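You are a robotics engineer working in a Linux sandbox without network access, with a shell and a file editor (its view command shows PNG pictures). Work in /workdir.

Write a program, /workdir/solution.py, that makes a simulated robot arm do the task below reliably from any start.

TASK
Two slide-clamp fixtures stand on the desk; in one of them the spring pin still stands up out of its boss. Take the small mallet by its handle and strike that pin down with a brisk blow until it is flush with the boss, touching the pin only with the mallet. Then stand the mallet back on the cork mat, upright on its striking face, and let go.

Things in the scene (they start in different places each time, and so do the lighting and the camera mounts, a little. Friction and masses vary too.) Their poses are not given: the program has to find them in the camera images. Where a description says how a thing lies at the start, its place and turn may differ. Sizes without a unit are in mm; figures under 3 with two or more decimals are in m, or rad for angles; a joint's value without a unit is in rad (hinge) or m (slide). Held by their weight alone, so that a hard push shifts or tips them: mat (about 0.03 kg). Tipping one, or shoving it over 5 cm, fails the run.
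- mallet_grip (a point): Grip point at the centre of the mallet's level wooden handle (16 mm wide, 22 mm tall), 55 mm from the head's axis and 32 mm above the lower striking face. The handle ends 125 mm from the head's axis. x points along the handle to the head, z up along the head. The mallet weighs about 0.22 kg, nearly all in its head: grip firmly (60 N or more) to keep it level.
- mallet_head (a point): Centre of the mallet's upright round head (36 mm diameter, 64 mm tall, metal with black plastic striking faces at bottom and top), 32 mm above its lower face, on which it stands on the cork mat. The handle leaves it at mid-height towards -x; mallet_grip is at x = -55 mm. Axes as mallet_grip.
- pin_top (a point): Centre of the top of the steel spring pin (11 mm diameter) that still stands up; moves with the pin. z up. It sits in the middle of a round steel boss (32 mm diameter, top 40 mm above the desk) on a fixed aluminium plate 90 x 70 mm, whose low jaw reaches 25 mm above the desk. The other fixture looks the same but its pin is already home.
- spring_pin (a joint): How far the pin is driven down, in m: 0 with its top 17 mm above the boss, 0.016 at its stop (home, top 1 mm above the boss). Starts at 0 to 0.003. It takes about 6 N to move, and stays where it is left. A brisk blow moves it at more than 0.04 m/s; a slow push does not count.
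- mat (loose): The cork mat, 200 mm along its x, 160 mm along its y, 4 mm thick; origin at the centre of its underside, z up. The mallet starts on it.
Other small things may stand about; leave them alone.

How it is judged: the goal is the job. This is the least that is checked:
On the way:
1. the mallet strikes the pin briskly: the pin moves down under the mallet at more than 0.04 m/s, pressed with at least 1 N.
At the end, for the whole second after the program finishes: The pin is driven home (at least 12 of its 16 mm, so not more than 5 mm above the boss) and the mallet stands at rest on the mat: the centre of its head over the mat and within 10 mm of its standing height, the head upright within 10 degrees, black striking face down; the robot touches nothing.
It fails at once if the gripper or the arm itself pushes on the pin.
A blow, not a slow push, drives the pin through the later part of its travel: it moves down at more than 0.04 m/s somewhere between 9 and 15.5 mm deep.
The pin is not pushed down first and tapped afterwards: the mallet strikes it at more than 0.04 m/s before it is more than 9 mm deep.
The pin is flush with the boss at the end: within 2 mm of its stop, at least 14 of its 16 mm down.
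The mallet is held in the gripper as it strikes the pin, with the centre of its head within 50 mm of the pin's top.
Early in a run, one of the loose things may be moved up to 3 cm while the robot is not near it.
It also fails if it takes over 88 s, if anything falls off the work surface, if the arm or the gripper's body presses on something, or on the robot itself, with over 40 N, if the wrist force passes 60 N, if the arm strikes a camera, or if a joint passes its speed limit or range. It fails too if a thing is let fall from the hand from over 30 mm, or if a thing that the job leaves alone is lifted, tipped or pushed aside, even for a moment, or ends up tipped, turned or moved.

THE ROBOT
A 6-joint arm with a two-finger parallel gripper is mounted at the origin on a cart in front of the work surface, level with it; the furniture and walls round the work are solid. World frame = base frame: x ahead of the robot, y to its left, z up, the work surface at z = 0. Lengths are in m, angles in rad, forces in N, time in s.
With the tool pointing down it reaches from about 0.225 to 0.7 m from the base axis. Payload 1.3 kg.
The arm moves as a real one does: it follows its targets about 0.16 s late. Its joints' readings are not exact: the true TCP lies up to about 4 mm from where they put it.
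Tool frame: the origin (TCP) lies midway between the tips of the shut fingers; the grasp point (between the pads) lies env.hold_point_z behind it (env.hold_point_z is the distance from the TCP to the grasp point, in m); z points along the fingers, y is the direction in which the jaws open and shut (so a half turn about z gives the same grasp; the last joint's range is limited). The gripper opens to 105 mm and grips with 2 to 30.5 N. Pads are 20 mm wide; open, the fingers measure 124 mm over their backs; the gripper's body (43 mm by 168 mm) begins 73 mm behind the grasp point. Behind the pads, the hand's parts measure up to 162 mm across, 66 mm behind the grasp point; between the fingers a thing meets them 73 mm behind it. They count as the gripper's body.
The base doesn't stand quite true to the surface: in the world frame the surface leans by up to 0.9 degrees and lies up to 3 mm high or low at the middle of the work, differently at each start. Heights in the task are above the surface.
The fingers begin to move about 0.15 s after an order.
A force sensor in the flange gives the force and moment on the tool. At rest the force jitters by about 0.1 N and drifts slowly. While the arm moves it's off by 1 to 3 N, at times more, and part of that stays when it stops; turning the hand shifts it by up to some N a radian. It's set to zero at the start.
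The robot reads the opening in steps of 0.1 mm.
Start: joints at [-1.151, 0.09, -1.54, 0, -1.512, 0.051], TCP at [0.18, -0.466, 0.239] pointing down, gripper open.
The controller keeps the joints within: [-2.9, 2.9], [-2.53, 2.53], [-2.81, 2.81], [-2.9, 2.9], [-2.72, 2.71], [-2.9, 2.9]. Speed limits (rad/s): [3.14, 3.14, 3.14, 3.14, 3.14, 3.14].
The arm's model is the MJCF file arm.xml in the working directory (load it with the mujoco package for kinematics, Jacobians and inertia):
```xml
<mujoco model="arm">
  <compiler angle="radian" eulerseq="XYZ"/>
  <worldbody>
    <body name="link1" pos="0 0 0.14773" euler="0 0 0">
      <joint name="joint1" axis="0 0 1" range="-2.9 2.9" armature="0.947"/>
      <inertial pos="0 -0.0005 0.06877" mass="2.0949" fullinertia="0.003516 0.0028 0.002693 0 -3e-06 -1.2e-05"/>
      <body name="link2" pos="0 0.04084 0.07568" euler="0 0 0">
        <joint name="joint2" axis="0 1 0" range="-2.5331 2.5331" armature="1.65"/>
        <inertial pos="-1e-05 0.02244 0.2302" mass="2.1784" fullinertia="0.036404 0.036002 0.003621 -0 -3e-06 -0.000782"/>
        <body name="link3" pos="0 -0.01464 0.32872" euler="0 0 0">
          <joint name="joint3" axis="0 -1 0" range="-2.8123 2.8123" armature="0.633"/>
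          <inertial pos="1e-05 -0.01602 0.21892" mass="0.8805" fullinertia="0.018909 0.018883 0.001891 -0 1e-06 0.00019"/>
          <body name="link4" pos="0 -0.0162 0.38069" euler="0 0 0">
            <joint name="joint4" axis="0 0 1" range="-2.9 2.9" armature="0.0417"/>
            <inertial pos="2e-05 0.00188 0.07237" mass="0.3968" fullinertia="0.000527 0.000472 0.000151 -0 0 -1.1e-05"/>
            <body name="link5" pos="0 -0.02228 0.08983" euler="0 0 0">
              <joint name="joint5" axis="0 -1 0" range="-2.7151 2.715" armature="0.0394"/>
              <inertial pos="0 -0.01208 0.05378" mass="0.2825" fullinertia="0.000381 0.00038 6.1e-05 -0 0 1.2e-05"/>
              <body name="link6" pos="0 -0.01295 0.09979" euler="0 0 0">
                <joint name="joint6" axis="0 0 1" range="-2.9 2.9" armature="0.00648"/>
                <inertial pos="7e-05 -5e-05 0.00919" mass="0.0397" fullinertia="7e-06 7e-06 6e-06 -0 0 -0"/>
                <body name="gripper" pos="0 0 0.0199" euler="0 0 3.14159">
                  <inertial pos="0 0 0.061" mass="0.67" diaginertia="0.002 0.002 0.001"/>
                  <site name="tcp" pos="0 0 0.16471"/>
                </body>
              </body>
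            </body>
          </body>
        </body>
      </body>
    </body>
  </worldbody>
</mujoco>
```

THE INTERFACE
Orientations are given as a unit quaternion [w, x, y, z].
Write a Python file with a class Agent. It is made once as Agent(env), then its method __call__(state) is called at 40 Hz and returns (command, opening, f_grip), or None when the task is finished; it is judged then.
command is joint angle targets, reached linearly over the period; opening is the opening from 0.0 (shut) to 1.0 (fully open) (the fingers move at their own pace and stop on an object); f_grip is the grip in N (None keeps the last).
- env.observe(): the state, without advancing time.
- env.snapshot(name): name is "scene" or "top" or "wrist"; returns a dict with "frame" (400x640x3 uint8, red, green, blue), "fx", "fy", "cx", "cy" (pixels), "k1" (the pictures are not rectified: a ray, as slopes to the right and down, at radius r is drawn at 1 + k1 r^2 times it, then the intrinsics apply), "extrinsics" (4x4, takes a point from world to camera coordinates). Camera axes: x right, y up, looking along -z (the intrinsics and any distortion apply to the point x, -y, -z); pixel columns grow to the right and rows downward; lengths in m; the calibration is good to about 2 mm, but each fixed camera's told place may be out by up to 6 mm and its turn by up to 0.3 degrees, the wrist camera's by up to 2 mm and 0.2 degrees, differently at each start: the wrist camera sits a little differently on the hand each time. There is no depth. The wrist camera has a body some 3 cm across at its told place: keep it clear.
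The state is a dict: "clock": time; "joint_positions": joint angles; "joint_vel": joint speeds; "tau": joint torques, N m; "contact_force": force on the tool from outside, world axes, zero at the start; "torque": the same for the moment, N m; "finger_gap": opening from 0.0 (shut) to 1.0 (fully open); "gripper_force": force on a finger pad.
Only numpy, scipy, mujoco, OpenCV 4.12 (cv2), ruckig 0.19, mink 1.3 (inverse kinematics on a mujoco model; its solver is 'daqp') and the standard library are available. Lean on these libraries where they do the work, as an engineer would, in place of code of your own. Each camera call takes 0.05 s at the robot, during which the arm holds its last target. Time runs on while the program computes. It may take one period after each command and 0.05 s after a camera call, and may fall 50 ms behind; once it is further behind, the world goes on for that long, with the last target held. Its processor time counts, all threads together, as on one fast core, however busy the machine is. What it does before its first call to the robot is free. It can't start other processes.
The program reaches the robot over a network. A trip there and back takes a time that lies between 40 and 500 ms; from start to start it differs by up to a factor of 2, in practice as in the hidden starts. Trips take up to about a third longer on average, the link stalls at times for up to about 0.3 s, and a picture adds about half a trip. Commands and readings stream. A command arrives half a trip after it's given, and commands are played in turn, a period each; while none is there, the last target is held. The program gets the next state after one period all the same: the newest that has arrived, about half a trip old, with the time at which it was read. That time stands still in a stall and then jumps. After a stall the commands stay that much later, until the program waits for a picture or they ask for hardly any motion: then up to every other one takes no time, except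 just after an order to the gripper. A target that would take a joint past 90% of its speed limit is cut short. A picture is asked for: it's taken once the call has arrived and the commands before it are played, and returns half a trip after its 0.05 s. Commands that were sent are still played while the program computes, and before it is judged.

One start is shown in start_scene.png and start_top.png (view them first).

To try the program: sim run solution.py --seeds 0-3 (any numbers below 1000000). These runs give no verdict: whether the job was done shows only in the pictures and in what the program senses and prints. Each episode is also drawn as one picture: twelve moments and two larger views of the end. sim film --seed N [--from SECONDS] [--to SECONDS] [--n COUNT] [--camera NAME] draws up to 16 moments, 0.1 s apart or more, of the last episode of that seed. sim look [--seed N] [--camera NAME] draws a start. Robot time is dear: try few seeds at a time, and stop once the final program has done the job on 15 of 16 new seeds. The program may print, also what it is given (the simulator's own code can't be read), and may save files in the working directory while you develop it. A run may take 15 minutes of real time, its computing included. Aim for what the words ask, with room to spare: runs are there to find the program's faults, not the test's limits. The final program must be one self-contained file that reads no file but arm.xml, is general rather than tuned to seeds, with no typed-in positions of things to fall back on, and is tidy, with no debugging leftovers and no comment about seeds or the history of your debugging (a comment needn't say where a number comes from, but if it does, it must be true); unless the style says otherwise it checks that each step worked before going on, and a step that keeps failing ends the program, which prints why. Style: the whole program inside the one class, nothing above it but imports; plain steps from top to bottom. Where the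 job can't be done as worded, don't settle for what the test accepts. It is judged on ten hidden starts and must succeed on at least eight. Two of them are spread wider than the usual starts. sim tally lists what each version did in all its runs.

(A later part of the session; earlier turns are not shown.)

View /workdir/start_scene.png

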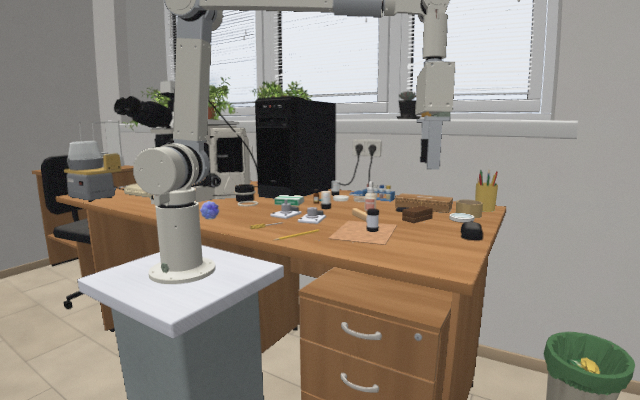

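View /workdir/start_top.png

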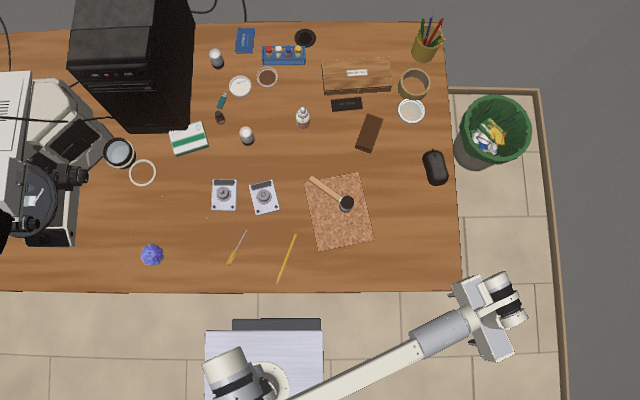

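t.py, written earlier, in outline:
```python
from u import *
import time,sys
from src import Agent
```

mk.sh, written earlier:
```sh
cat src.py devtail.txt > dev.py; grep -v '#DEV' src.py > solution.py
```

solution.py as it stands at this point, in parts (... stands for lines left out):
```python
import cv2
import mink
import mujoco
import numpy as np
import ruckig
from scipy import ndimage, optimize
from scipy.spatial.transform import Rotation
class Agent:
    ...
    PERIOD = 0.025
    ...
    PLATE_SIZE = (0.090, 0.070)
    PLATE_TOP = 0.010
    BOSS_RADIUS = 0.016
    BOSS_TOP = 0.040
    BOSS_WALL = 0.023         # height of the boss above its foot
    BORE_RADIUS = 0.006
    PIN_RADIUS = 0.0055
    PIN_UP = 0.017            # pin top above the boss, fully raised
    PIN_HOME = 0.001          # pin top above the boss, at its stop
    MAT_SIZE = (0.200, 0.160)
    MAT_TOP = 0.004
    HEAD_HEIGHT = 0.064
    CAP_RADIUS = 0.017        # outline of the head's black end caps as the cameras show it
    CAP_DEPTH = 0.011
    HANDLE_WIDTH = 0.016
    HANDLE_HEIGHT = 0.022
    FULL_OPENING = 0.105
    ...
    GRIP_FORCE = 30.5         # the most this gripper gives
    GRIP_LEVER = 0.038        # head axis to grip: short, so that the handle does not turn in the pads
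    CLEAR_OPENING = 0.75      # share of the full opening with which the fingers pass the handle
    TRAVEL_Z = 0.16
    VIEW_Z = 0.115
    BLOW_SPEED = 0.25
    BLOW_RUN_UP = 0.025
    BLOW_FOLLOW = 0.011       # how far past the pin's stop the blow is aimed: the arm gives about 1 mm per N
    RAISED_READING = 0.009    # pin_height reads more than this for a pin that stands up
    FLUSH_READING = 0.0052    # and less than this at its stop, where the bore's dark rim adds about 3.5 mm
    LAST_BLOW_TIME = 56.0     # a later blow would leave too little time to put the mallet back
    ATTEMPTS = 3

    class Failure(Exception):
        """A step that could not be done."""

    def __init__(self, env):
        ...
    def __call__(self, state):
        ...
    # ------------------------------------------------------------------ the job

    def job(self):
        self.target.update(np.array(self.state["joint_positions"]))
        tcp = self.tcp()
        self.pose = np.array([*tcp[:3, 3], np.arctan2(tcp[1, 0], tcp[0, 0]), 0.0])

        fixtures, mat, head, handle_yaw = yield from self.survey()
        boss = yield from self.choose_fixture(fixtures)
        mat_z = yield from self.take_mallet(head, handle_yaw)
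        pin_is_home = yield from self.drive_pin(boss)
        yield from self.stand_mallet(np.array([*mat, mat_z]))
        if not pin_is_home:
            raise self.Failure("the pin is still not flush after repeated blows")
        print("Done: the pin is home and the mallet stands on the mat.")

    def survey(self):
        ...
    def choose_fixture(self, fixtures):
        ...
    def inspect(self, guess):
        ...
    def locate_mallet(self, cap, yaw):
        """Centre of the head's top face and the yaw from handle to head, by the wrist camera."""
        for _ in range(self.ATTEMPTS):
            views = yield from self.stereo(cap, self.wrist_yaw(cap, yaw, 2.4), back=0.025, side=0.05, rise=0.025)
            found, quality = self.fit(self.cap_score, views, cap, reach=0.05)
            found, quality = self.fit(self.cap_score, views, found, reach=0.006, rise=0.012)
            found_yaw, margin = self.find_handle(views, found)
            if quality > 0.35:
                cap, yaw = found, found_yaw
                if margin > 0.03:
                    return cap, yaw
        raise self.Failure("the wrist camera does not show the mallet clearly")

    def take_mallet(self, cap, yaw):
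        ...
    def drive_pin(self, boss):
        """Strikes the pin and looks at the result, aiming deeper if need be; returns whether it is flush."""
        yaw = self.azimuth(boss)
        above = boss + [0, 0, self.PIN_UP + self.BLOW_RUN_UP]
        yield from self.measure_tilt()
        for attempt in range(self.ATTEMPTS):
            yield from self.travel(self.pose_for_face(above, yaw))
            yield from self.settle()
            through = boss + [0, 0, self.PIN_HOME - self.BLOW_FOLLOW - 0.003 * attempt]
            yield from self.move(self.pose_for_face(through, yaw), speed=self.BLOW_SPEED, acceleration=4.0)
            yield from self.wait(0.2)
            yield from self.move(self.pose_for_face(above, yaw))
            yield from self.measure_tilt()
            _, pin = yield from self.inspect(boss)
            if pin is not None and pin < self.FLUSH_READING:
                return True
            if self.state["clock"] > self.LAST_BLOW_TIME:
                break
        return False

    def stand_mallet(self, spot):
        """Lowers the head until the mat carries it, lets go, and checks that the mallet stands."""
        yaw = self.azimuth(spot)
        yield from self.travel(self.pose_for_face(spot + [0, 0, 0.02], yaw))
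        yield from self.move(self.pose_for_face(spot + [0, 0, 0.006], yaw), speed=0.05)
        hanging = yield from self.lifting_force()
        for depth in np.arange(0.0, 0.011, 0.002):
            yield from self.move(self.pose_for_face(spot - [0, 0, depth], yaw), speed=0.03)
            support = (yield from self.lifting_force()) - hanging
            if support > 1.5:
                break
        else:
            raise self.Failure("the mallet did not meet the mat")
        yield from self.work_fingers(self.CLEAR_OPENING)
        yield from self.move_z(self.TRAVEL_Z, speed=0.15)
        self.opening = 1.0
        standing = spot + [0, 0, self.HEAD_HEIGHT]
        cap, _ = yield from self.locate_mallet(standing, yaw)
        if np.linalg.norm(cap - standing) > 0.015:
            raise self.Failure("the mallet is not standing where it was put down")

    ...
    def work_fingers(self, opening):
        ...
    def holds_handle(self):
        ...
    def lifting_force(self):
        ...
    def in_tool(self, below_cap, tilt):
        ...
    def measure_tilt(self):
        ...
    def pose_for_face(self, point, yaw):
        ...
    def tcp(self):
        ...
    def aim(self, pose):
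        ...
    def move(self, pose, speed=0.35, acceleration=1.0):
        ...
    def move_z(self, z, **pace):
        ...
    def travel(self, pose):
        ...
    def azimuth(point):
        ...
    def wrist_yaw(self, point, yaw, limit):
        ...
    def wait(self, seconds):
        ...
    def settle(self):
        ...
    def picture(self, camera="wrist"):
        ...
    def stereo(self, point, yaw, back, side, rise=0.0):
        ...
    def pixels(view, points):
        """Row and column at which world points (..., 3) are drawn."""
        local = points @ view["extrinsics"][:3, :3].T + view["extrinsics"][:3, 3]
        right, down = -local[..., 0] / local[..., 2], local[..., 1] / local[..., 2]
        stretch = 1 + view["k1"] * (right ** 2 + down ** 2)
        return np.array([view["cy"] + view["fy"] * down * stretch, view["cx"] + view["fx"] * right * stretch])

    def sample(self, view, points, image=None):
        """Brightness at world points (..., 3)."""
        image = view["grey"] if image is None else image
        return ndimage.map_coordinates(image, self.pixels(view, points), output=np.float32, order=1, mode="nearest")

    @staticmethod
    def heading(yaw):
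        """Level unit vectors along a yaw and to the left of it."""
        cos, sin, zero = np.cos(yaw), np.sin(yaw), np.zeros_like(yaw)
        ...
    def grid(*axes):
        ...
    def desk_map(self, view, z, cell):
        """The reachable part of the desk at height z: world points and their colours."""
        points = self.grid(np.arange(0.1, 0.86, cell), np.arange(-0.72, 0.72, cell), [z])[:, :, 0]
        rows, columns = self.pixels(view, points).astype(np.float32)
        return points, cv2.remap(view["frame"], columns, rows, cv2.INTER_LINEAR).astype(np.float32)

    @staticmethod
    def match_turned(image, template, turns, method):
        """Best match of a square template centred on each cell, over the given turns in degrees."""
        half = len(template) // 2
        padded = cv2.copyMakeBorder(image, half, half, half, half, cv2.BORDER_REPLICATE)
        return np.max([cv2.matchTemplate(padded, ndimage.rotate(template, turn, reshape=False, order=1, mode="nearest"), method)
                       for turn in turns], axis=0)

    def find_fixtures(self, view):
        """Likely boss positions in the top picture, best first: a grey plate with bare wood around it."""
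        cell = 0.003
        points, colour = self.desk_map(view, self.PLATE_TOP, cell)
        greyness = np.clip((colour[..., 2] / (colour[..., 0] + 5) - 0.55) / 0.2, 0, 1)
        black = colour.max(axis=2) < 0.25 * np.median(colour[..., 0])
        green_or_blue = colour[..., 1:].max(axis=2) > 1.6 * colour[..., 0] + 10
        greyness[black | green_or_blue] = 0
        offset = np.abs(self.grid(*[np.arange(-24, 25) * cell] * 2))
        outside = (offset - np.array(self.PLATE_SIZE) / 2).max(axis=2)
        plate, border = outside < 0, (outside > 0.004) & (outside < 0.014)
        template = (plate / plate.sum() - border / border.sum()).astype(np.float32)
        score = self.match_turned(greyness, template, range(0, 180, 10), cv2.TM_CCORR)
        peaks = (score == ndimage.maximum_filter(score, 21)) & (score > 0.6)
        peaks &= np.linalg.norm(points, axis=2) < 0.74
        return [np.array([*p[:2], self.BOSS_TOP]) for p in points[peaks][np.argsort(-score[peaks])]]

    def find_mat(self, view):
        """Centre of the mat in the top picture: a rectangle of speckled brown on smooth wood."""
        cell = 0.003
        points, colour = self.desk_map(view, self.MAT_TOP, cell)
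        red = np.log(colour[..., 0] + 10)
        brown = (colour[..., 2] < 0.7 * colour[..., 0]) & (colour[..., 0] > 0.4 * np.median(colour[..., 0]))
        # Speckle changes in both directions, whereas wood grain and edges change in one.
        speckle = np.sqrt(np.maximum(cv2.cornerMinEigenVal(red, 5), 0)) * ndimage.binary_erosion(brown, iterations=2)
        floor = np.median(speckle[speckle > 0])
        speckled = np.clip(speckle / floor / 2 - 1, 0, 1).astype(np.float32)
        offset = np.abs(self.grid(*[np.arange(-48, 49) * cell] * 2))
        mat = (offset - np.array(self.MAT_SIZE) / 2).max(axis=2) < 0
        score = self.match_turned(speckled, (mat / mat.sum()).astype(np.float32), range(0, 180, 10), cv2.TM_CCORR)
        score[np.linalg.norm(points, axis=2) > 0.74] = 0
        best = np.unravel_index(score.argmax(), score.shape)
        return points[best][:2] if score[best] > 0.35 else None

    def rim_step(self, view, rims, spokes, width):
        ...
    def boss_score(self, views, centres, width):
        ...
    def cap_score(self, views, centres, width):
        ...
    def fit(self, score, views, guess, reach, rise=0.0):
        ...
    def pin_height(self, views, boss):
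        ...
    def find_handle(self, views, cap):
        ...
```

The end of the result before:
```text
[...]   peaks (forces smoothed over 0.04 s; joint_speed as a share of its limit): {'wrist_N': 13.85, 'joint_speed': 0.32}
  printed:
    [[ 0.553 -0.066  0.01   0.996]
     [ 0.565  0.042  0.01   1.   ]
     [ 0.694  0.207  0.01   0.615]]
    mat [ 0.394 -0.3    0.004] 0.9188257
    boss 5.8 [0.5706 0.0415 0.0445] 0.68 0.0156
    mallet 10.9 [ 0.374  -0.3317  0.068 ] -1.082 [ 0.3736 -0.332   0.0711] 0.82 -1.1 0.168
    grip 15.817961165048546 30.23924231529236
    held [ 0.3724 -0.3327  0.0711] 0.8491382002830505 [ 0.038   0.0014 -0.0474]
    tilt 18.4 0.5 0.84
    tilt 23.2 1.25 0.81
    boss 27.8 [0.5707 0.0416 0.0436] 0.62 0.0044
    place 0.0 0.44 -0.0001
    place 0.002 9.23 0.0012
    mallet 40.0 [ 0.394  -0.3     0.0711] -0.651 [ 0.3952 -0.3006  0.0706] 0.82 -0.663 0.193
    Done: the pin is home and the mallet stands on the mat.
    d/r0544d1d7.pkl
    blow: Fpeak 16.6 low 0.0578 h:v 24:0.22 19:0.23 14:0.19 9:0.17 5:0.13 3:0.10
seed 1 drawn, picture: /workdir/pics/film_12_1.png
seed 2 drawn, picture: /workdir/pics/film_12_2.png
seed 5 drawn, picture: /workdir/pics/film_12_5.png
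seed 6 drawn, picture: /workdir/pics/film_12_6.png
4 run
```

```bash
cd /workdir; sed -i 's/np.arange(0.0, 0.011, 0.002)/np.arange(0.0, 0.011, 0.0015)/' src.py
cat >> devtail.txt <<'E'
    def choose_fixture(s,f):
        s.b=yield from super().choose_fixture(f); return s.b
    def job(s):
        try: yield from super().job()
        except s.Failure as e: print('Stopped',e)
        if s.state['clock']<78 and s.opening>0.5 and hasattr(s,'b'):
            yaw=s.azimuth(s.b)-np.pi/2; p=s.b-0.015*s.heading(yaw)[0]
            yield from s.travel([*p[:2],0.16,yaw,0.7]); yield from s.move_z(0.085); v=yield from s.picture(); s.views[-1]['b']=s.b
E
sh mk.sh; sed -e 's/BLOW_FOLLOW = 0.011/BLOW_FOLLOW = 0.000/; s/0.003 \* attempt/0.0055 * attempt/; s/yaw, 2.7)/yaw, 1.48)/; s/yaw, 2.4)/yaw, 1.18)/' dev.py > stress.py
sim run stress.py --seeds 0 | tee o.txt; sim run dev.py --seeds 2,7 | tee -a o.txt
cat > t7.py <<'E'
from t import *
import re
out=[]
for f in re.findall(r'd/r.*pkl',open('o.txt').read()):
    V,L=pickle.load(open(f,'rb')); v=V[-1]
    if 'b' not in v: continue
    v=prep(v); b,q=A.fit(A.boss_score,[v],v['b'],0.004); al,le=A.heading(A.azimuth(v['eye']-b))
    G=A.grid(np.arange(0.018,-0.018,-0.00008),np.arange(-0.019,0.019,0.00008)); P=b+G[...,:1]*[0,0,1]+G[...,1:]*le
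    im=cv2.cvtColor(np.clip(A.sample(v,P,v['frame'].mean(2))*1.4,0,255).astype(np.uint8),cv2.COLOR_GRAY2BGR)
    for h in range(0,6): r=int((0.018-h*0.001)/0.00008); cv2.line(im,(140,r),(160,r),(0,0,255),1)
    out.append(im); print(f,q,np.degrees(np.arccos((v['eye']-b)[2]/np.linalg.norm(v['eye']-b))))
out+=[out[0]*0]*(-len(out)%4)
cv2.imwrite('m.png',np.vstack([np.hstack(out[r:r+4]) for r in range(0,len(out),4)]))
E
python t7.py
```

View /workdir/m.png

```text
seed 0: ran (60.69 s, 0.22 s of it while the program computed)
  peaks (forces smoothed over 0.04 s; joint_speed as a share of its limit): {'wrist_N': 5.99, 'joint_speed': 0.55}
  printed:
    [[ 0.547  0.15   0.01   0.991]
     [ 0.607 -0.129  0.01   0.989]]
    mat [ 0.427 -0.315  0.004] 0.9168103
    boss 6.3 [0.5434 0.1481 0.0454] 0.51 0.0036
    boss 11.4 [ 0.6041 -0.1312  0.0444] 0.67 0.0171
    mallet 16.0 [ 0.4925 -0.2789  0.068 ] 1.414 [ 0.492  -0.2824  0.0689] 0.85 1.396 0.284
    grip 15.817961165048546 30.01697301864624
    held [ 0.4938 -0.282   0.0689] 0.8728969097137451 [ 0.0395  0.0013 -0.0477]
    tilt 24.0 0.0 0.91
    tilt 29.1 0.25 0.87
    boss 33.8 [ 0.6042 -0.1312  0.0442] 0.64 0.0068
    tilt 38.6 0.0 0.88
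    boss 43.3 [ 0.6042 -0.1312  0.0438] 0.63 0.0045
    place 0.0 1.37 0.0
    place 0.0015 8.24 0.0009
    mallet 55.5 [ 0.427  -0.315   0.0689] -0.636 [ 0.4281 -0.3153  0.0678] 0.84 -0.628 0.297
    Done: the pin is home and the mallet stands on the mat.
    d/r0608ca94.pkl
    blow: Fpeak 6.7 low 0.0591 h:v 23:0.21 18:0.19 14:0.14 11:0.10 9:0.07 7:0.04 6:0.02 5:0.01 5:0.00 5:0.00 5:0.00 5:0.00 5:-0.00 5:-0.00 5:-0.00 5:-0.01 6:-0.04 8:-0.08 9:-0.10 11:-0.11 14:-0.14 17:-0.16 25:-0.16 21:0.22 16:0.22 12:0.20 7:0.17 4:0.10
seed 0 drawn, picture: /workdir/pics/film_13_0.png
1 run
seed 2: ran (71.26 s, 0.17 s of it while the program computed)
  peaks (forces smoothed over 0.04 s; joint_speed as a share of its limit): {'wrist_N': 14.97, 'joint_speed': 0.4}
  printed:
    [[0.568 0.114 0.01  0.997]
     [0.577 0.003 0.01  0.994]]
    mat [ 0.421 -0.372  0.004] 0.91340506
    boss 6.5 [0.5635 0.1095 0.0429] 0.63 0.0155
    mallet 12.0 [ 0.434  -0.3451  0.068 ] 0.873 [ 0.4332 -0.351   0.0634] 0.83 0.855 0.252
    grip 15.817961165048546 29.985474944114685
    held [ 0.4334 -0.3515  0.0634] 0.8858569860458374 [ 0.0378  0.0005 -0.0478]
    tilt 20.3 0.0 0.87
    tilt 25.9 1.75 0.81
    boss 30.6 [0.5636 0.1094 0.042 ] 0.56 0.0054
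    tilt 35.7 8.0 0.78
    boss 40.7 [0.5636 0.1094 0.042 ] 0.56 0.0054
    tilt 45.6 18.0 0.81
    boss 50.5 [0.5636 0.1094 0.042 ] 0.56 0.0052
    place 0.0 0.27 -0.0001
    place 0.0015 0.19 0.0001
    place 0.003 7.87 0.0011
    mallet 65.5 [ 0.421  -0.372   0.0634] -0.724 [ 0.4206 -0.3734  0.0627] 0.83 -0.733 0.279
    Stopped the pin is still not flush after repeated blows
    d/r05f19c92.pkl
    blow: Fpeak 15.1 low 0.0498 h:v 21:0.21 16:0.17 12:0.14 9:0.11 7:0.07 6:0.03 6:0.01 5:0.00 5:0.00 5:0.00 5:0.00 5:0.00 5:-0.00 5:0.00 5:-0.00 5:-0.00 5:-0.00 6:-0.01 6:-0.01 6:-0.02 7:-0.03 8:-0.06 10:-0.10 14:-0.13 26:0.22 20:0.23 12:0.19 5:0.08 4:0.03 3:0.01 3:0.01 2:0.00 2:0.00 2:0.00 2:-0.00 2:-0.00 2:-0.00 2:-0.00 3:-0.01 3:-0.01 3:-0.00 3:-0.01 3:-0.01 4:-0.02 5:-0.06 6:-0.10 9:-0.14 13:-0.17 18:-0.18 21:0.19 17:0.20 14:0.20 9:0.19 5:0.11 3:0.07
seed 7: ran (43.28 s, 0.13 s of it while the program computed)
  peaks (forces smoothed over 0.04 s; joint_speed as a share of its limit): {'wrist_N': 14.84, 'joint_speed': 0.39}
  printed:
    [[ 0.526  0.207  0.01   0.989]
     [ 0.562 -0.015  0.01   0.996]]
    mat [ 0.505 -0.294  0.004] 0.92748696
    boss 5.6 [ 0.565  -0.0165  0.0452] 0.74 0.0134
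    mallet 10.5 [ 0.4341 -0.2929  0.068 ] 0.017 [ 0.4366 -0.2955  0.0659] 0.82 0.0 0.314
    grip 15.817961165048546 30.392290949821472
    held [ 0.4368 -0.296   0.0659] 0.825960099697113 [ 0.0381  0.0005 -0.0477]
    tilt 18.2 0.5 0.82
    tilt 22.9 1.5 0.83
    boss 27.5 [ 0.5649 -0.0165  0.044 ] 0.65 0.0044
    place 0.0 4.93 0.0004
    mallet 38.2 [ 0.505  -0.294   0.0659] -0.527 [ 0.5051 -0.2948  0.0665] 0.82 -0.541 0.257
    Done: the pin is home and the mallet stands on the mat.
    d/r054ce646.pkl
    blow: Fpeak 16.0 low 0.0579 h:v 23:0.22 18:0.22 12:0.18 7:0.15 4:0.11
seed 2 drawn, picture: /workdir/pics/film_15_2.png
seed 7 drawn, picture: /workdir/pics/film_15_7.png
2 run
d/r0608ca94.pkl 0.7481324672698975 54.53326807089404
d/r05f19c92.pkl 0.7009869813919067 54.382977134492776
d/r054ce646.pkl 0.7356342673301697 54.22958717513769
```

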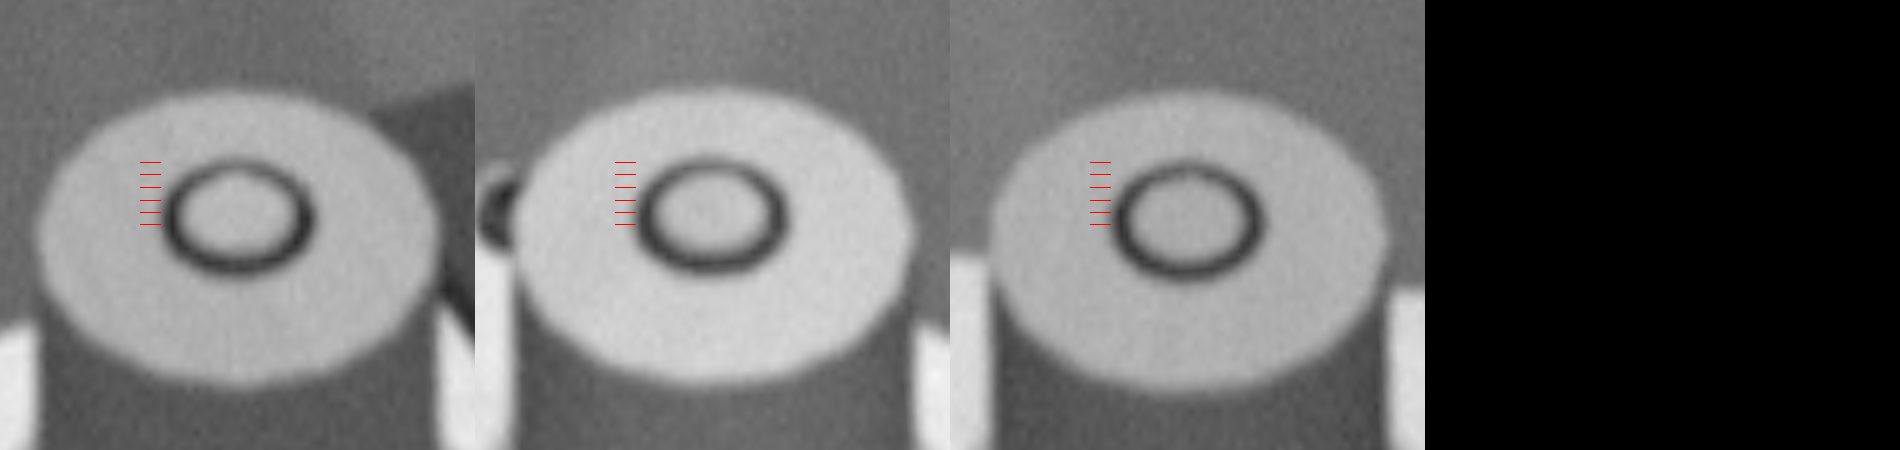

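```bash
cd /workdir; python - <<'E'
s=open('src.py').read()
def rep(a,b):
    global s
    assert a in s,a
    s=s.replace(a,b)
def between(a,b,new):
    global s
    i=s.index(a); j=s.index(b,i) if b else len(s); s=s[:i]+new+s[j:]
between("    FLUSH_READING","    ATTEMPTS","""    FLUSH_READING = 0.0055    # and less than this at its stop, where its shaded rim adds about 4 mm
    LAST_BLOW_TIME = 54.0     # a later blow would leave too little time to put the mallet back
""")
rep("        yield from self.measure_tilt()\n        for attempt","        yield from self.measure_tilt()\n        before = self.PIN_UP\n        for attempt")
rep("""            if pin is not None and pin < self.FLUSH_READING:
                return True
""","""            if pin is not None:
                print(f"Blow {attempt + 1}: the pin reads {pin * 1000:.1f} mm (flush under {self.FLUSH_READING * 1000:.1f}), "
                      f"the mallet has turned {np.degrees(self.tilt):.0f} degrees in the grip.")
                # The light sways the reading, so a low pin that a deeper blow did not move is home too.
                if pin < self.FLUSH_READING or before - 0.0006 < pin < self.FLUSH_READING + 0.0015:
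                    return True
                before = pin
""")
between("        cap, _ = yield from self.locate_mallet(standing","            raise",'''        views = yield from self.stereo(standing, yaw, back=0.025, side=0.05, rise=0.025)
        cap, quality = self.fit(self.cap_score, views, standing, reach=0.016, rise=0.012)
        if quality < 0.35 or np.linalg.norm(cap - standing) > 0.008:
''')
rep('''        fixtures, mat, head, handle_yaw''','''        fixtures, mat, cap, handle_yaw''');rep("take_mallet(head,","take_mallet(cap,")
rep('''        return np.max([cv2.matchTemplate(padded, ndimage.rotate(template, turn, reshape=False, order=1, mode="nearest"), method)
                       for turn in turns], axis=0)''','''        turned = (ndimage.rotate(template, turn, reshape=False, order=1) for turn in range(0, 180, 10))
        return np.max([cv2.matchTemplate(padded, each, cv2.TM_CCORR) for each in turned], axis=0)''')
rep("template, turns, method)","template)"); rep("over the given turns in degrees","whichever way it is turned")
s=s.replace(", range(0, 180, 10), cv2.TM_CCORR)",")")
rep('''    def sample(self, view, points, image=None):
        """Brightness at world points (..., 3)."""
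        image = view["grey"] if image is None else image
        return ndimage.map_coordinates(image, self.pixels(view, points), output=np.float32, order=1, mode="nearest")''','''    def sample(self, view, points):
        """Brightness at world points (..., 3)."""
        return ndimage.map_coordinates(view["grey"], self.pixels(view, points), order=1, mode="nearest")''')
rep("found, quality = self.fit(self.cap_score, views, cap, reach=0.05)","found, _ = self.fit(self.cap_score, views, cap, reach=0.05)")
open('src.py','w').write(s)
E
sh mk.sh; cat solution.py; awk 'length>115' solution.py
```

```bash
cd /workdir; rm pics/look_*; for s in $(seq 100 123); do sim look --seed $s --camera top; done > looks.txt; cat > t8.py <<'E'
from t import *
import io,contextlib
o=pickle.load(open('d/p0.pkl','rb')); ims=[]
for f in [l.split()[-1] for l in open('looks.txt')]:
    v=dict(o['top']); v['frame']=cv2.imread(f)[...,::-1].copy(); v=prep(v)
    with contextlib.redirect_stdout(io.StringIO()): F=A.find_fixtures(v); m=A.find_mat(v)
    h,s=A.fit(A.cap_score,[v],np.array([*m,0.068]),0.11); y,c=A.find_handle([v],h); print(len(F),round(s,2),round(np.degrees(y-A.azimuth(h))),round(c,2),end=' | ')
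    im=v['frame'][...,::-1].copy()
    for p in F[:2]+[np.r_[m,0],h,h-0.1*A.heading(y)[0]-[0,0,.021]]: cv2.circle(im,tuple(project(v,p).round().astype(int)),3,(0,0,255),-1)
    ims.append(im[90:310,160:480])
cv2.imwrite('m.png',np.vstack([np.hstack(ims[6*r:6*r+6]) for r in range(4)]))
E
python t8.py
```

View /workdir/m.png

```text
import cv2
import mink
import mujoco
import numpy as np
import ruckig
from scipy import ndimage, optimize
from scipy.spatial.transform import Rotation


class Agent:
    """Drives the raised spring pin home with the mallet, then stands the mallet on the mat.

    The job is the generator `job`; each `yield` in it lets one control period pass.
    A pose is (x, y, z, yaw, pitch) of the TCP: yaw is the heading of the tool's x axis, which
    points along the handle to the head, and a positive pitch lowers the head. Units: m, rad, N, s.
    """

    PERIOD = 0.025

    # The things.
    PLATE_SIZE = (0.090, 0.070)
    PLATE_TOP = 0.010
    BOSS_RADIUS = 0.016
    BOSS_TOP = 0.040
    BOSS_WALL = 0.023         # height of the boss above its foot
    BORE_RADIUS = 0.006
    PIN_RADIUS = 0.0055
    PIN_UP = 0.017            # pin top above the boss, fully raised
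    PIN_HOME = 0.001          # pin top above the boss, at its stop
    MAT_SIZE = (0.200, 0.160)
    MAT_TOP = 0.004
    HEAD_HEIGHT = 0.064
    CAP_RADIUS = 0.017        # outline of the head's black end caps as the cameras show it
    CAP_DEPTH = 0.011
    HANDLE_WIDTH = 0.016
    HANDLE_HEIGHT = 0.022
    FULL_OPENING = 0.105

    # The method.
    GRIP_FORCE = 30.5         # the most this gripper gives
    GRIP_LEVER = 0.038        # head axis to grip: short, so that the handle does not turn in the pads
    CLEAR_OPENING = 0.75      # share of the full opening with which the fingers pass the handle
    TRAVEL_Z = 0.16
    VIEW_Z = 0.115
    BLOW_SPEED = 0.25
    BLOW_RUN_UP = 0.025
    BLOW_FOLLOW = 0.011       # how far past the pin's stop the blow is aimed: the arm gives about 1 mm per N
    RAISED_READING = 0.009    # pin_height reads more than this for a pin that stands up
    FLUSH_READING = 0.0055    # and less than this at its stop, where its shaded rim adds about 4 mm
    LAST_BLOW_TIME = 54.0     # a later blow would leave too little time to put the mallet back
    ATTEMPTS = 3

    class Failure(Exception):
        """A step that could not be done."""

    def __init__(self, env):
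        self.env = env
        model = mujoco.MjModel.from_xml_path("arm.xml")
        self.target = mink.Configuration(model)
        self.measured = mink.Configuration(model)
        self.tcp_task = mink.FrameTask("tcp", "site", position_cost=1.0, orientation_cost=0.3)
        speeds = {model.joint(j).name: 2.5 for j in range(model.njnt)}
        self.limits = [mink.ConfigurationLimit(model), mink.VelocityLimit(model, speeds)]
        self.opening = 1.0
        self.state = None
        self.pose = None
        self.cap_in_tool = None
        self.tilt = 0.0
        self.steps = self.job()

    def __call__(self, state):
        self.state = state
        try:
            next(self.steps)
        except StopIteration:
            return None
        except self.Failure as failure:
            print(f"Stopped: {failure}")
            return None
        return self.target.q.copy(), self.opening, self.GRIP_FORCE

    # ------------------------------------------------------------------ the job

    def job(self):
        self.target.update(np.array(self.state["joint_positions"]))
        tcp = self.tcp()
        self.pose = np.array([*tcp[:3, 3], np.arctan2(tcp[1, 0], tcp[0, 0]), 0.0])

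        fixtures, mat, cap, handle_yaw = yield from self.survey()
        boss = yield from self.choose_fixture(fixtures)
        mat_z = yield from self.take_mallet(cap, handle_yaw)
        pin_is_home = yield from self.drive_pin(boss)
        yield from self.stand_mallet(np.array([*mat, mat_z]))
        if not pin_is_home:
            raise self.Failure("the pin is still not flush after repeated blows")
        print("Done: the pin is home and the mallet stands on the mat.")

    def survey(self):
        """Rough places of the fixtures, the mat and the mallet from the top camera."""
        for _ in range(self.ATTEMPTS):
            view = yield from self.picture("top")
            fixtures, mat = self.find_fixtures(view), self.find_mat(view)
            if fixtures and mat is not None:
                guess = np.array([*mat, self.MAT_TOP + self.HEAD_HEIGHT])
                cap, quality = self.fit(self.cap_score, [view], guess, reach=0.11)
                if quality > 0.15:
                    return fixtures, mat, cap, self.find_handle([view], cap)[0]
        raise self.Failure("the top camera does not show the fixtures, the mat and the mallet")

    def choose_fixture(self, fixtures):
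        """Looks closely at the fixtures until it finds the raised pin; returns the centre of its boss's top."""
        for guess in fixtures[:2] * 2:
            boss, pin = yield from self.inspect(guess)
            if pin is not None and pin > self.RAISED_READING:
                return boss
        raise self.Failure("no fixture with a raised pin was found")

    def inspect(self, guess):
        """Centre of a boss's top and the height of the pin above it (None if no boss is seen)."""
        views = yield from self.stereo(guess, self.azimuth(guess), back=0.055, side=0.095)
        boss, quality = self.fit(self.boss_score, views, guess, reach=0.024, rise=0.012)
        return boss, self.pin_height(views, boss) if quality > 0.3 else None

    def locate_mallet(self, cap, yaw):
        """Centre of the head's top face and the yaw from handle to head, by the wrist camera."""
        for _ in range(self.ATTEMPTS):
            views = yield from self.stereo(cap, self.wrist_yaw(cap, yaw, 2.4), back=0.025, side=0.05, rise=0.025)
            found, _ = self.fit(self.cap_score, views, cap, reach=0.05)
            found, quality = self.fit(self.cap_score, views, found, reach=0.006, rise=0.012)
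            found_yaw, margin = self.find_handle(views, found)
            if quality > 0.35:
                cap, yaw = found, found_yaw
                if margin > 0.03:
                    return cap, yaw
        raise self.Failure("the wrist camera does not show the mallet clearly")

    def take_mallet(self, cap, yaw):
        """Grips the handle close to the head and lifts the mallet; returns the height of the mat's top."""
        for _ in range(self.ATTEMPTS):
            cap, yaw = yield from self.locate_mallet(cap, yaw)
            grasp_yaw = self.wrist_yaw(cap, yaw, 2.7)
            # Deep enough for the pads to cover the handle's whole height.
            tip = cap - self.GRIP_LEVER * self.heading(grasp_yaw)[0]
            tip[2] -= self.HEAD_HEIGHT / 2 + self.env.hold_point_z + 0.004
            self.opening = self.CLEAR_OPENING
            yield from self.move([*tip[:2], cap[2] + 0.02, grasp_yaw, 0.0])
            yield from self.settle()
            yield from self.move_z(tip[2], speed=0.12)
            yield from self.settle()
            yield from self.work_fingers(0.0)
            if self.holds_handle():
                view = yield from self.picture()
                held, quality = self.fit(self.cap_score, [view], cap, reach=0.012)
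                tcp = view["tcp"]
                self.cap_in_tool = (held - tcp[:3, 3]) @ tcp[:3, :3]
                if quality > 0.35:
                    yield from self.move_z(tip[2] + 0.02, speed=0.06, acceleration=0.3)
                    yield from self.move_z(self.TRAVEL_Z)
                    return cap[2] - self.HEAD_HEIGHT
            yield from self.work_fingers(self.CLEAR_OPENING)
            yield from self.move_z(self.TRAVEL_Z, speed=0.15)
            self.opening = 1.0
        raise self.Failure("the fingers did not close on the mallet's handle")

    def drive_pin(self, boss):
        """Strikes the pin and looks at the result, aiming deeper if need be; returns whether it is flush."""
        yaw = self.azimuth(boss)
        above = boss + [0, 0, self.PIN_UP + self.BLOW_RUN_UP]
        yield from self.measure_tilt()
        before = self.PIN_UP
        for attempt in range(self.ATTEMPTS):
            yield from self.travel(self.pose_for_face(above, yaw))
            yield from self.settle()
            through = boss + [0, 0, self.PIN_HOME - self.BLOW_FOLLOW - 0.003 * attempt]
            yield from self.move(self.pose_for_face(through, yaw), speed=self.BLOW_SPEED, acceleration=4.0)
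            yield from self.wait(0.2)
            yield from self.move(self.pose_for_face(above, yaw))
            yield from self.measure_tilt()
            _, pin = yield from self.inspect(boss)
            if pin is not None:
                print(f"Blow {attempt + 1}: the pin reads {pin * 1000:.1f} mm (flush under {self.FLUSH_READING * 1000:.1f}), "
                      f"the mallet has turned {np.degrees(self.tilt):.0f} degrees in the grip.")
                # The light sways the reading, so a low pin that a deeper blow did not move is home too.
                if pin < self.FLUSH_READING or before - 0.0006 < pin < self.FLUSH_READING + 0.0015:
                    return True
                before = pin
            if self.state["clock"] > self.LAST_BLOW_TIME:
                break
        return False

    def stand_mallet(self, spot):
        """Lowers the head until the mat carries it, lets go, and checks that the mallet stands."""
        yaw = self.azimuth(spot)
        yield from self.travel(self.pose_for_face(spot + [0, 0, 0.02], yaw))
        yield from self.move(self.pose_for_face(spot + [0, 0, 0.006], yaw), speed=0.05)
        hanging = yield from self.lifting_force()
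        for depth in np.arange(0.0, 0.011, 0.0015):
            yield from self.move(self.pose_for_face(spot - [0, 0, depth], yaw), speed=0.03)
            support = (yield from self.lifting_force()) - hanging
            if support > 1.5:
                break
        else:
            raise self.Failure("the mallet did not meet the mat")
        yield from self.work_fingers(self.CLEAR_OPENING)
        yield from self.move_z(self.TRAVEL_Z, speed=0.15)
        self.opening = 1.0
        standing = spot + [0, 0, self.HEAD_HEIGHT]
        views = yield from self.stereo(standing, yaw, back=0.025, side=0.05, rise=0.025)
        cap, quality = self.fit(self.cap_score, views, standing, reach=0.016, rise=0.012)
        if quality < 0.35 or np.linalg.norm(cap - standing) > 0.008:
            raise self.Failure("the mallet is not standing where it was put down")

    # ------------------------------------------------------------------ the hand and the held mallet

    def work_fingers(self, opening):
        """Orders an opening and waits until the fingers have moved and stopped."""
        self.opening = opening
        start = self.state["finger_gap"]
        readings = []
        for _ in range(round(4.0 / self.PERIOD)):
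            yield
            readings.append((self.state["clock"], self.state["finger_gap"]))
            now, gap = readings[-1]
            earlier = [g for t, g in readings if t < now - 0.25]
            if earlier and abs(gap - earlier[-1]) < 0.003 and abs(gap - start) > 0.05:
                return
        raise self.Failure("the fingers do not move")

    def holds_handle(self):
        return abs(self.state["finger_gap"] * self.FULL_OPENING - self.HANDLE_WIDTH) < 0.004

    def lifting_force(self):
        """The upward force on the tool once the arm has caught up with its commands."""
        yield from self.picture()
        readings = []
        for _ in range(6):
            readings.append(self.state["contact_force"][2])
            yield
        return np.median(readings)

    def in_tool(self, below_cap, tilt):
        """Tool coordinates of a point on the head's axis when the mallet has turned head-up in the pads."""
        pivot = np.array([0, 0, self.cap_in_tool[2] + self.HEAD_HEIGHT / 2])
        point = self.cap_in_tool + [0, 0, below_cap]
        return pivot + Rotation.from_euler("y", tilt).apply(point - pivot)

    def measure_tilt(self):
        """Finds how far the mallet has turned in the pads from where its cap shows in the wrist picture."""
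        view = yield from self.picture()
        tcp = view["tcp"]
        tilts = np.radians(np.arange(-30, 30, 0.25))
        caps = self.in_tool(0.0, tilts) @ tcp[:3, :3].T + tcp[:3, 3]
        scores = self.cap_score([view], caps, 0.0015)
        if not self.holds_handle() or scores.max() < 0.25:
            raise self.Failure("the mallet has slipped out of the grip")
        self.tilt = tilts[scores.argmax()]

    def pose_for_face(self, point, yaw):
        """The pose that puts the centre of the lower striking face at the point, with the head upright."""
        turn = Rotation.from_euler("ZYX", [yaw, self.tilt, np.pi])
        return [*(point - turn.apply(self.in_tool(self.HEAD_HEIGHT, self.tilt))), yaw, self.tilt]

    # ------------------------------------------------------------------ motion

    def tcp(self):
        """The tool frame according to the latest joint readings, as a 4x4 matrix."""
        self.measured.update(np.array(self.state["joint_positions"]))
        return self.measured.get_transform_frame_to_world("tcp", "site").as_matrix()

    def aim(self, pose):
        """Sets the joint targets for a pose close to the current one."""
        self.pose = np.array(pose, float)
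        turn = Rotation.from_euler("ZYX", [pose[3], pose[4], np.pi]).as_matrix()
        self.tcp_task.set_target(
            mink.SE3.from_rotation_and_translation(mink.SO3.from_matrix(turn), self.pose[:3]))
        step = self.PERIOD / 2
        for _ in range(2):
            velocity = mink.solve_ik(self.target, [self.tcp_task], step, "daqp", 1e-6, limits=self.limits)
            self.target.integrate_inplace(velocity, step)

    def move(self, pose, speed=0.35, acceleration=1.0):
        """Streams a smooth straight move to the pose."""
        plan = ruckig.InputParameter(5)
        plan.current_position = list(self.pose)
        plan.target_position = list(pose)
        plan.max_velocity = [speed] * 3 + [1.3, 0.6]
        plan.max_acceleration = [acceleration] * 3 + [4.0, 3.0]
        plan.max_jerk = [20 * acceleration] * 3 + [40.0, 30.0]
        plan.synchronization = ruckig.Synchronization.Phase
        path = ruckig.Trajectory(5)
        ruckig.Ruckig(5).calculate(plan, path)
        for k in range(1, int(path.duration / self.PERIOD) + 2):
            self.aim(path.at_time(min(k * self.PERIOD, path.duration))[0])
            yield

    def move_z(self, z, **pace):
        yield from self.move([*self.pose[:2], z, *self.pose[3:]], **pace)

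    def travel(self, pose):
        """Goes up, across above everything on the desk, and down to the pose."""
        height = max(self.TRAVEL_Z, pose[2])
        if self.pose[2] < self.TRAVEL_Z:
            yield from self.move_z(height)
        yield from self.move([*pose[:2], height, *pose[3:]])
        yield from self.move(pose)

    @staticmethod
    def azimuth(point):
        return np.arctan2(point[1], point[0])

    def wrist_yaw(self, point, yaw, limit):
        """The nearest yaw over the point that turns the last joint no further than the limit."""
        turn = np.angle(np.exp(1j * (yaw - self.azimuth(point))))
        return self.azimuth(point) + np.clip(turn, -limit, limit)

    def wait(self, seconds):
        for _ in range(round(seconds / self.PERIOD)):
            yield

    def settle(self):
        """Waits until the arm has played its commands and come to rest; returns a wrist picture from there."""
        for _ in range(self.ATTEMPTS + 1):
            view = yield from self.picture()
            if np.linalg.norm(view["tcp"][:3, 3] - self.pose[:3]) < 0.002:
                return view
        raise self.Failure(f"the arm did not reach {self.pose[:3].round(3)}")

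    # ------------------------------------------------------------------ pictures

    def picture(self, camera="wrist"):
        """Takes a picture once the arm has played its commands and caught up with them."""
        yield from self.wait(0.4)
        view = self.env.snapshot(camera)
        view["grey"] = cv2.GaussianBlur(view["frame"].mean(axis=2, dtype=np.float32), (0, 0), 0.7)
        view["eye"] = np.linalg.inv(view["extrinsics"])[:3, 3]
        yield
        view["tcp"] = self.tcp()
        return view

    def stereo(self, point, yaw, back, side, rise=0.0):
        """Two wrist pictures of a point, from either side of it, the nearer side first."""
        along, left = self.heading(yaw)
        places = [point - back * along + sign * side * left for sign in (-1, 1)]
        near, far = sorted(([*p[:2], self.VIEW_Z + rise, yaw, 0.0] for p in places),
                           key=lambda pose: np.linalg.norm(pose[:2] - self.pose[:2]))
        yield from self.travel(near)
        first = yield from self.picture()
        yield from self.move(far)
        second = yield from self.picture()
        return [first, second]

    @staticmethod
    def pixels(view, points):
        """Row and column at which world points (..., 3) are drawn."""
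        local = points @ view["extrinsics"][:3, :3].T + view["extrinsics"][:3, 3]
        right, down = -local[..., 0] / local[..., 2], local[..., 1] / local[..., 2]
        stretch = 1 + view["k1"] * (right ** 2 + down ** 2)
        return np.array([view["cy"] + view["fy"] * down * stretch, view["cx"] + view["fx"] * right * stretch])

    def sample(self, view, points):
        """Brightness at world points (..., 3)."""
        return ndimage.map_coordinates(view["grey"], self.pixels(view, points), order=1, mode="nearest")

    @staticmethod
    def heading(yaw):
        """Level unit vectors along a yaw and to the left of it."""
        cos, sin, zero = np.cos(yaw), np.sin(yaw), np.zeros_like(yaw)
        return np.stack([cos, sin, zero], axis=-1), np.stack([-sin, cos, zero], axis=-1)

    @staticmethod
    def grid(*axes):
        return np.stack(np.meshgrid(*axes, indexing="ij"), axis=-1)

    def desk_map(self, view, z, cell):
        """The reachable part of the desk at height z: world points and their colours."""
        points = self.grid(np.arange(0.1, 0.86, cell), np.arange(-0.72, 0.72, cell), [z])[:, :, 0]
        rows, columns = self.pixels(view, points).astype(np.float32)
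        return points, cv2.remap(view["frame"], columns, rows, cv2.INTER_LINEAR).astype(np.float32)

    @staticmethod
    def match_turned(image, template):
        """Best match of a square template centred on each cell, whichever way it is turned."""
        half = len(template) // 2
        padded = cv2.copyMakeBorder(image, half, half, half, half, cv2.BORDER_REPLICATE)
        turned = (ndimage.rotate(template, turn, reshape=False, order=1) for turn in range(0, 180, 10))
        return np.max([cv2.matchTemplate(padded, each, cv2.TM_CCORR) for each in turned], axis=0)

    def find_fixtures(self, view):
        """Likely boss positions in the top picture, best first: a grey plate with bare wood around it."""
        cell = 0.003
        points, colour = self.desk_map(view, self.PLATE_TOP, cell)
        greyness = np.clip((colour[..., 2] / (colour[..., 0] + 5) - 0.55) / 0.2, 0, 1)
        black = colour.max(axis=2) < 0.25 * np.median(colour[..., 0])
        green_or_blue = colour[..., 1:].max(axis=2) > 1.6 * colour[..., 0] + 10
        greyness[black | green_or_blue] = 0
        offset = np.abs(self.grid(*[np.arange(-24, 25) * cell] * 2))
        outside = (offset - np.array(self.PLATE_SIZE) / 2).max(axis=2)
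        plate, border = outside < 0, (outside > 0.004) & (outside < 0.014)
        template = (plate / plate.sum() - border / border.sum()).astype(np.float32)
        score = self.match_turned(greyness, template)
        peaks = (score == ndimage.maximum_filter(score, 21)) & (score > 0.6)
        peaks &= np.linalg.norm(points, axis=2) < 0.74
        return [np.array([*p[:2], self.BOSS_TOP]) for p in points[peaks][np.argsort(-score[peaks])]]

    def find_mat(self, view):
        """Centre of the mat in the top picture: a rectangle of speckled brown on smooth wood."""
        cell = 0.003
        points, colour = self.desk_map(view, self.MAT_TOP, cell)
        red = np.log(colour[..., 0] + 10)
        brown = (colour[..., 2] < 0.7 * colour[..., 0]) & (colour[..., 0] > 0.4 * np.median(colour[..., 0]))
        # Speckle changes in both directions, whereas wood grain and edges change in one.
        speckle = np.sqrt(np.maximum(cv2.cornerMinEigenVal(red, 5), 0)) * ndimage.binary_erosion(brown, iterations=2)
        floor = np.median(speckle[speckle > 0])
        speckled = np.clip(speckle / floor / 2 - 1, 0, 1).astype(np.float32)
        offset = np.abs(self.grid(*[np.arange(-48, 49) * cell] * 2))
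        mat = (offset - np.array(self.MAT_SIZE) / 2).max(axis=2) < 0
        score = self.match_turned(speckled, (mat / mat.sum()).astype(np.float32))
        score[np.linalg.norm(points, axis=2) > 0.74] = 0
        best = np.unravel_index(score.argmax(), score.shape)
        return points[best][:2] if score[best] > 0.35 else None

    def rim_step(self, view, rims, spokes, width):
        """Relative brightness step across rim points: outside, along the spokes, against inside."""
        outer, inner = self.sample(view, rims + width * spokes), self.sample(view, rims - width * spokes)
        return (outer - inner) / (outer + inner + 10)

    def boss_score(self, views, centres, width):
        """How well a boss with its top at each centre (n, 3) explains the pictures, up to 1.

        Its top can be as bright as the plate, so this looks for the dark wall that faces the camera:
        the wall's upper edge, its lower edge, and the dark rim of the pin's bore.
        """
        steps = []
        for view in views:
            facing = self.azimuth(view["eye"] - centres.mean(axis=0))
            spokes = self.heading(facing + np.radians(np.linspace(-70, 70, 13)))[0]
            top = centres[:, None] + self.BOSS_RADIUS * spokes
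            bore = centres[:, None] + self.BORE_RADIUS * spokes
            steps += [-self.rim_step(view, top, spokes, width),
                      self.rim_step(view, top - [0, 0, self.BOSS_WALL], spokes, width),
                      self.rim_step(view, bore, spokes, width)]
        return np.tanh(np.array(steps) / 0.25).mean(axis=(0, 2))

    def cap_score(self, views, centres, width):
        """How well the mallet's black cap, with its top at each centre (n, 3), explains the pictures, up to 1."""
        spokes = self.heading(np.linspace(0, 2 * np.pi, 32, endpoint=False))[0]
        steps = []
        for view in views:
            rims = centres[:, None] + self.CAP_RADIUS * spokes
            # On the side facing the camera the outline is the cap's lower edge.
            rims[..., 2] -= self.CAP_DEPTH * (((view["eye"] - rims) * spokes).sum(axis=-1) > 0)
            steps.append(self.rim_step(view, rims, spokes, width))
        return np.tanh(np.array(steps) / 0.4).mean(axis=(0, 2))

    def fit(self, score, views, guess, reach, rise=0.0):
        """Finds the best scoring centre within `reach` sideways of the guess and `rise` above or below it."""
        cell = 0.002
        across = np.arange(-round(reach / cell), round(reach / cell) + 1) * cell
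        upward = np.arange(-round(rise / cell), round(rise / cell) + 1) * cell
        centres = guess + self.grid(across, across, upward).reshape(-1, 3)
        start = centres[score(views, centres, 0.002).argmax()]
        free = np.eye(3)[:3 if rise else 2]
        best = optimize.minimize(
            lambda shift: -score(views, (start + shift @ free)[None], 0.0009)[0], np.zeros(len(free)),
            method="Nelder-Mead",
            options={"initial_simplex": 0.001 * np.eye(len(free) + 1, len(free)), "xatol": 5e-5, "fatol": 1e-3})
        return start + best.x @ free, -best.fun

    def pin_height(self, views, boss):
        """Apparent height of the pin above the boss: how far up its dark wall reaches on the side facing the camera."""
        heights = np.arange(0.0, 0.024, 0.00025)
        tops = []
        for view in views:
            facing, sideways = self.heading(self.azimuth(view["eye"] - boss))
            light = self.sample(view, boss + 0.011 * np.array([facing, sideways, -sideways])).mean()
            wall = self.sample(view, boss + self.PIN_RADIUS * facing + np.outer(heights, [0, 0, 1]))
            darkest = wall[heights < 0.006].argmin()
            lit = (wall > (light + wall[darkest]) / 2) & (heights > heights[darkest])
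            tops.append(heights[lit.argmax() if lit.any() else -1])
        return np.mean(tops)

    def find_handle(self, views, cap):
        """Yaw from the handle to the head, and how clearly it beats other directions.

        The handle can have the cork's colour, but it is smooth along its length and has shaded edges.
        """
        yaws = np.radians(np.arange(-180, 180, 1.0))
        along, left = self.heading(yaws)
        start = cap - [0, 0, (self.HEAD_HEIGHT - self.HANDLE_HEIGHT) / 2]
        lines = start - np.linspace(0.04, 0.115, 26)[:, None, None] * along
        offsets = np.arange(-0.011, 0.0111, 0.001)
        strips = lines + offsets[:, None, None, None] * left
        score = np.zeros(len(yaws))
        for view in views:
            light = np.log(self.sample(view, strips) + 10)  # by offset, distance and yaw
            middle = light[np.abs(offsets) < 0.0035].mean(axis=0)
            shade = np.percentile(middle - light, 30, axis=1)
            edges = np.minimum(shade[offsets < -0.0055].max(axis=0), shade[offsets > 0.0055].max(axis=0))
            roughness = np.abs(np.diff(middle, axis=0)).mean(axis=0)
            score += (edges - roughness) / len(views)
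        score = ndimage.gaussian_filter1d(score, 1.5, mode="wrap")
        best = score.argmax()
        return yaws[best], score[best] - score[np.cos(yaws - yaws[best]) < np.cos(0.3)].max()
                print(f"Blow {attempt + 1}: the pin reads {pin * 1000:.1f} mm (flush under {self.FLUSH_READING * 1000:.1f}), "
        speckle = np.sqrt(np.maximum(cv2.cornerMinEigenVal(red, 5), 0)) * ndimage.binary_erosion(brown, iterations=2)
        """Apparent height of the pin above the boss: how far up its dark wall reaches on the side facing the camera."""
```

```text
2 0.27 120 0.16 | 3 0.37 45 0.12 | 2 0.36 -25 0.14 | 3 0.41 -58 0.27 | 2 0.39 112 0.16 | 3 0.37 99 0.16 | 3 0.44 -106 0.11 | 2 0.4 -7 0.18 | 2 0.44 -127 0.12 | 2 0.43 -10 0.2 | 3 0.47 61 0.14 | 2 0.45 216 0.15 | 2 0.45 20 0.09 | 2 0.32 63 0.12 | 2 0.42 -78 0.24 | 2 0.41 13 0.2 | 3 0.3 137 0.15 | 2 0.44 110 0.11 | 3 0.37 -138 0.03 | 2 0.4 34 0.18 | 2 0.34 89 0.09 | 3 0.33 164 0.16 | 3 0.31 6 0.12 | 2 0.46 19 0.09 |
```

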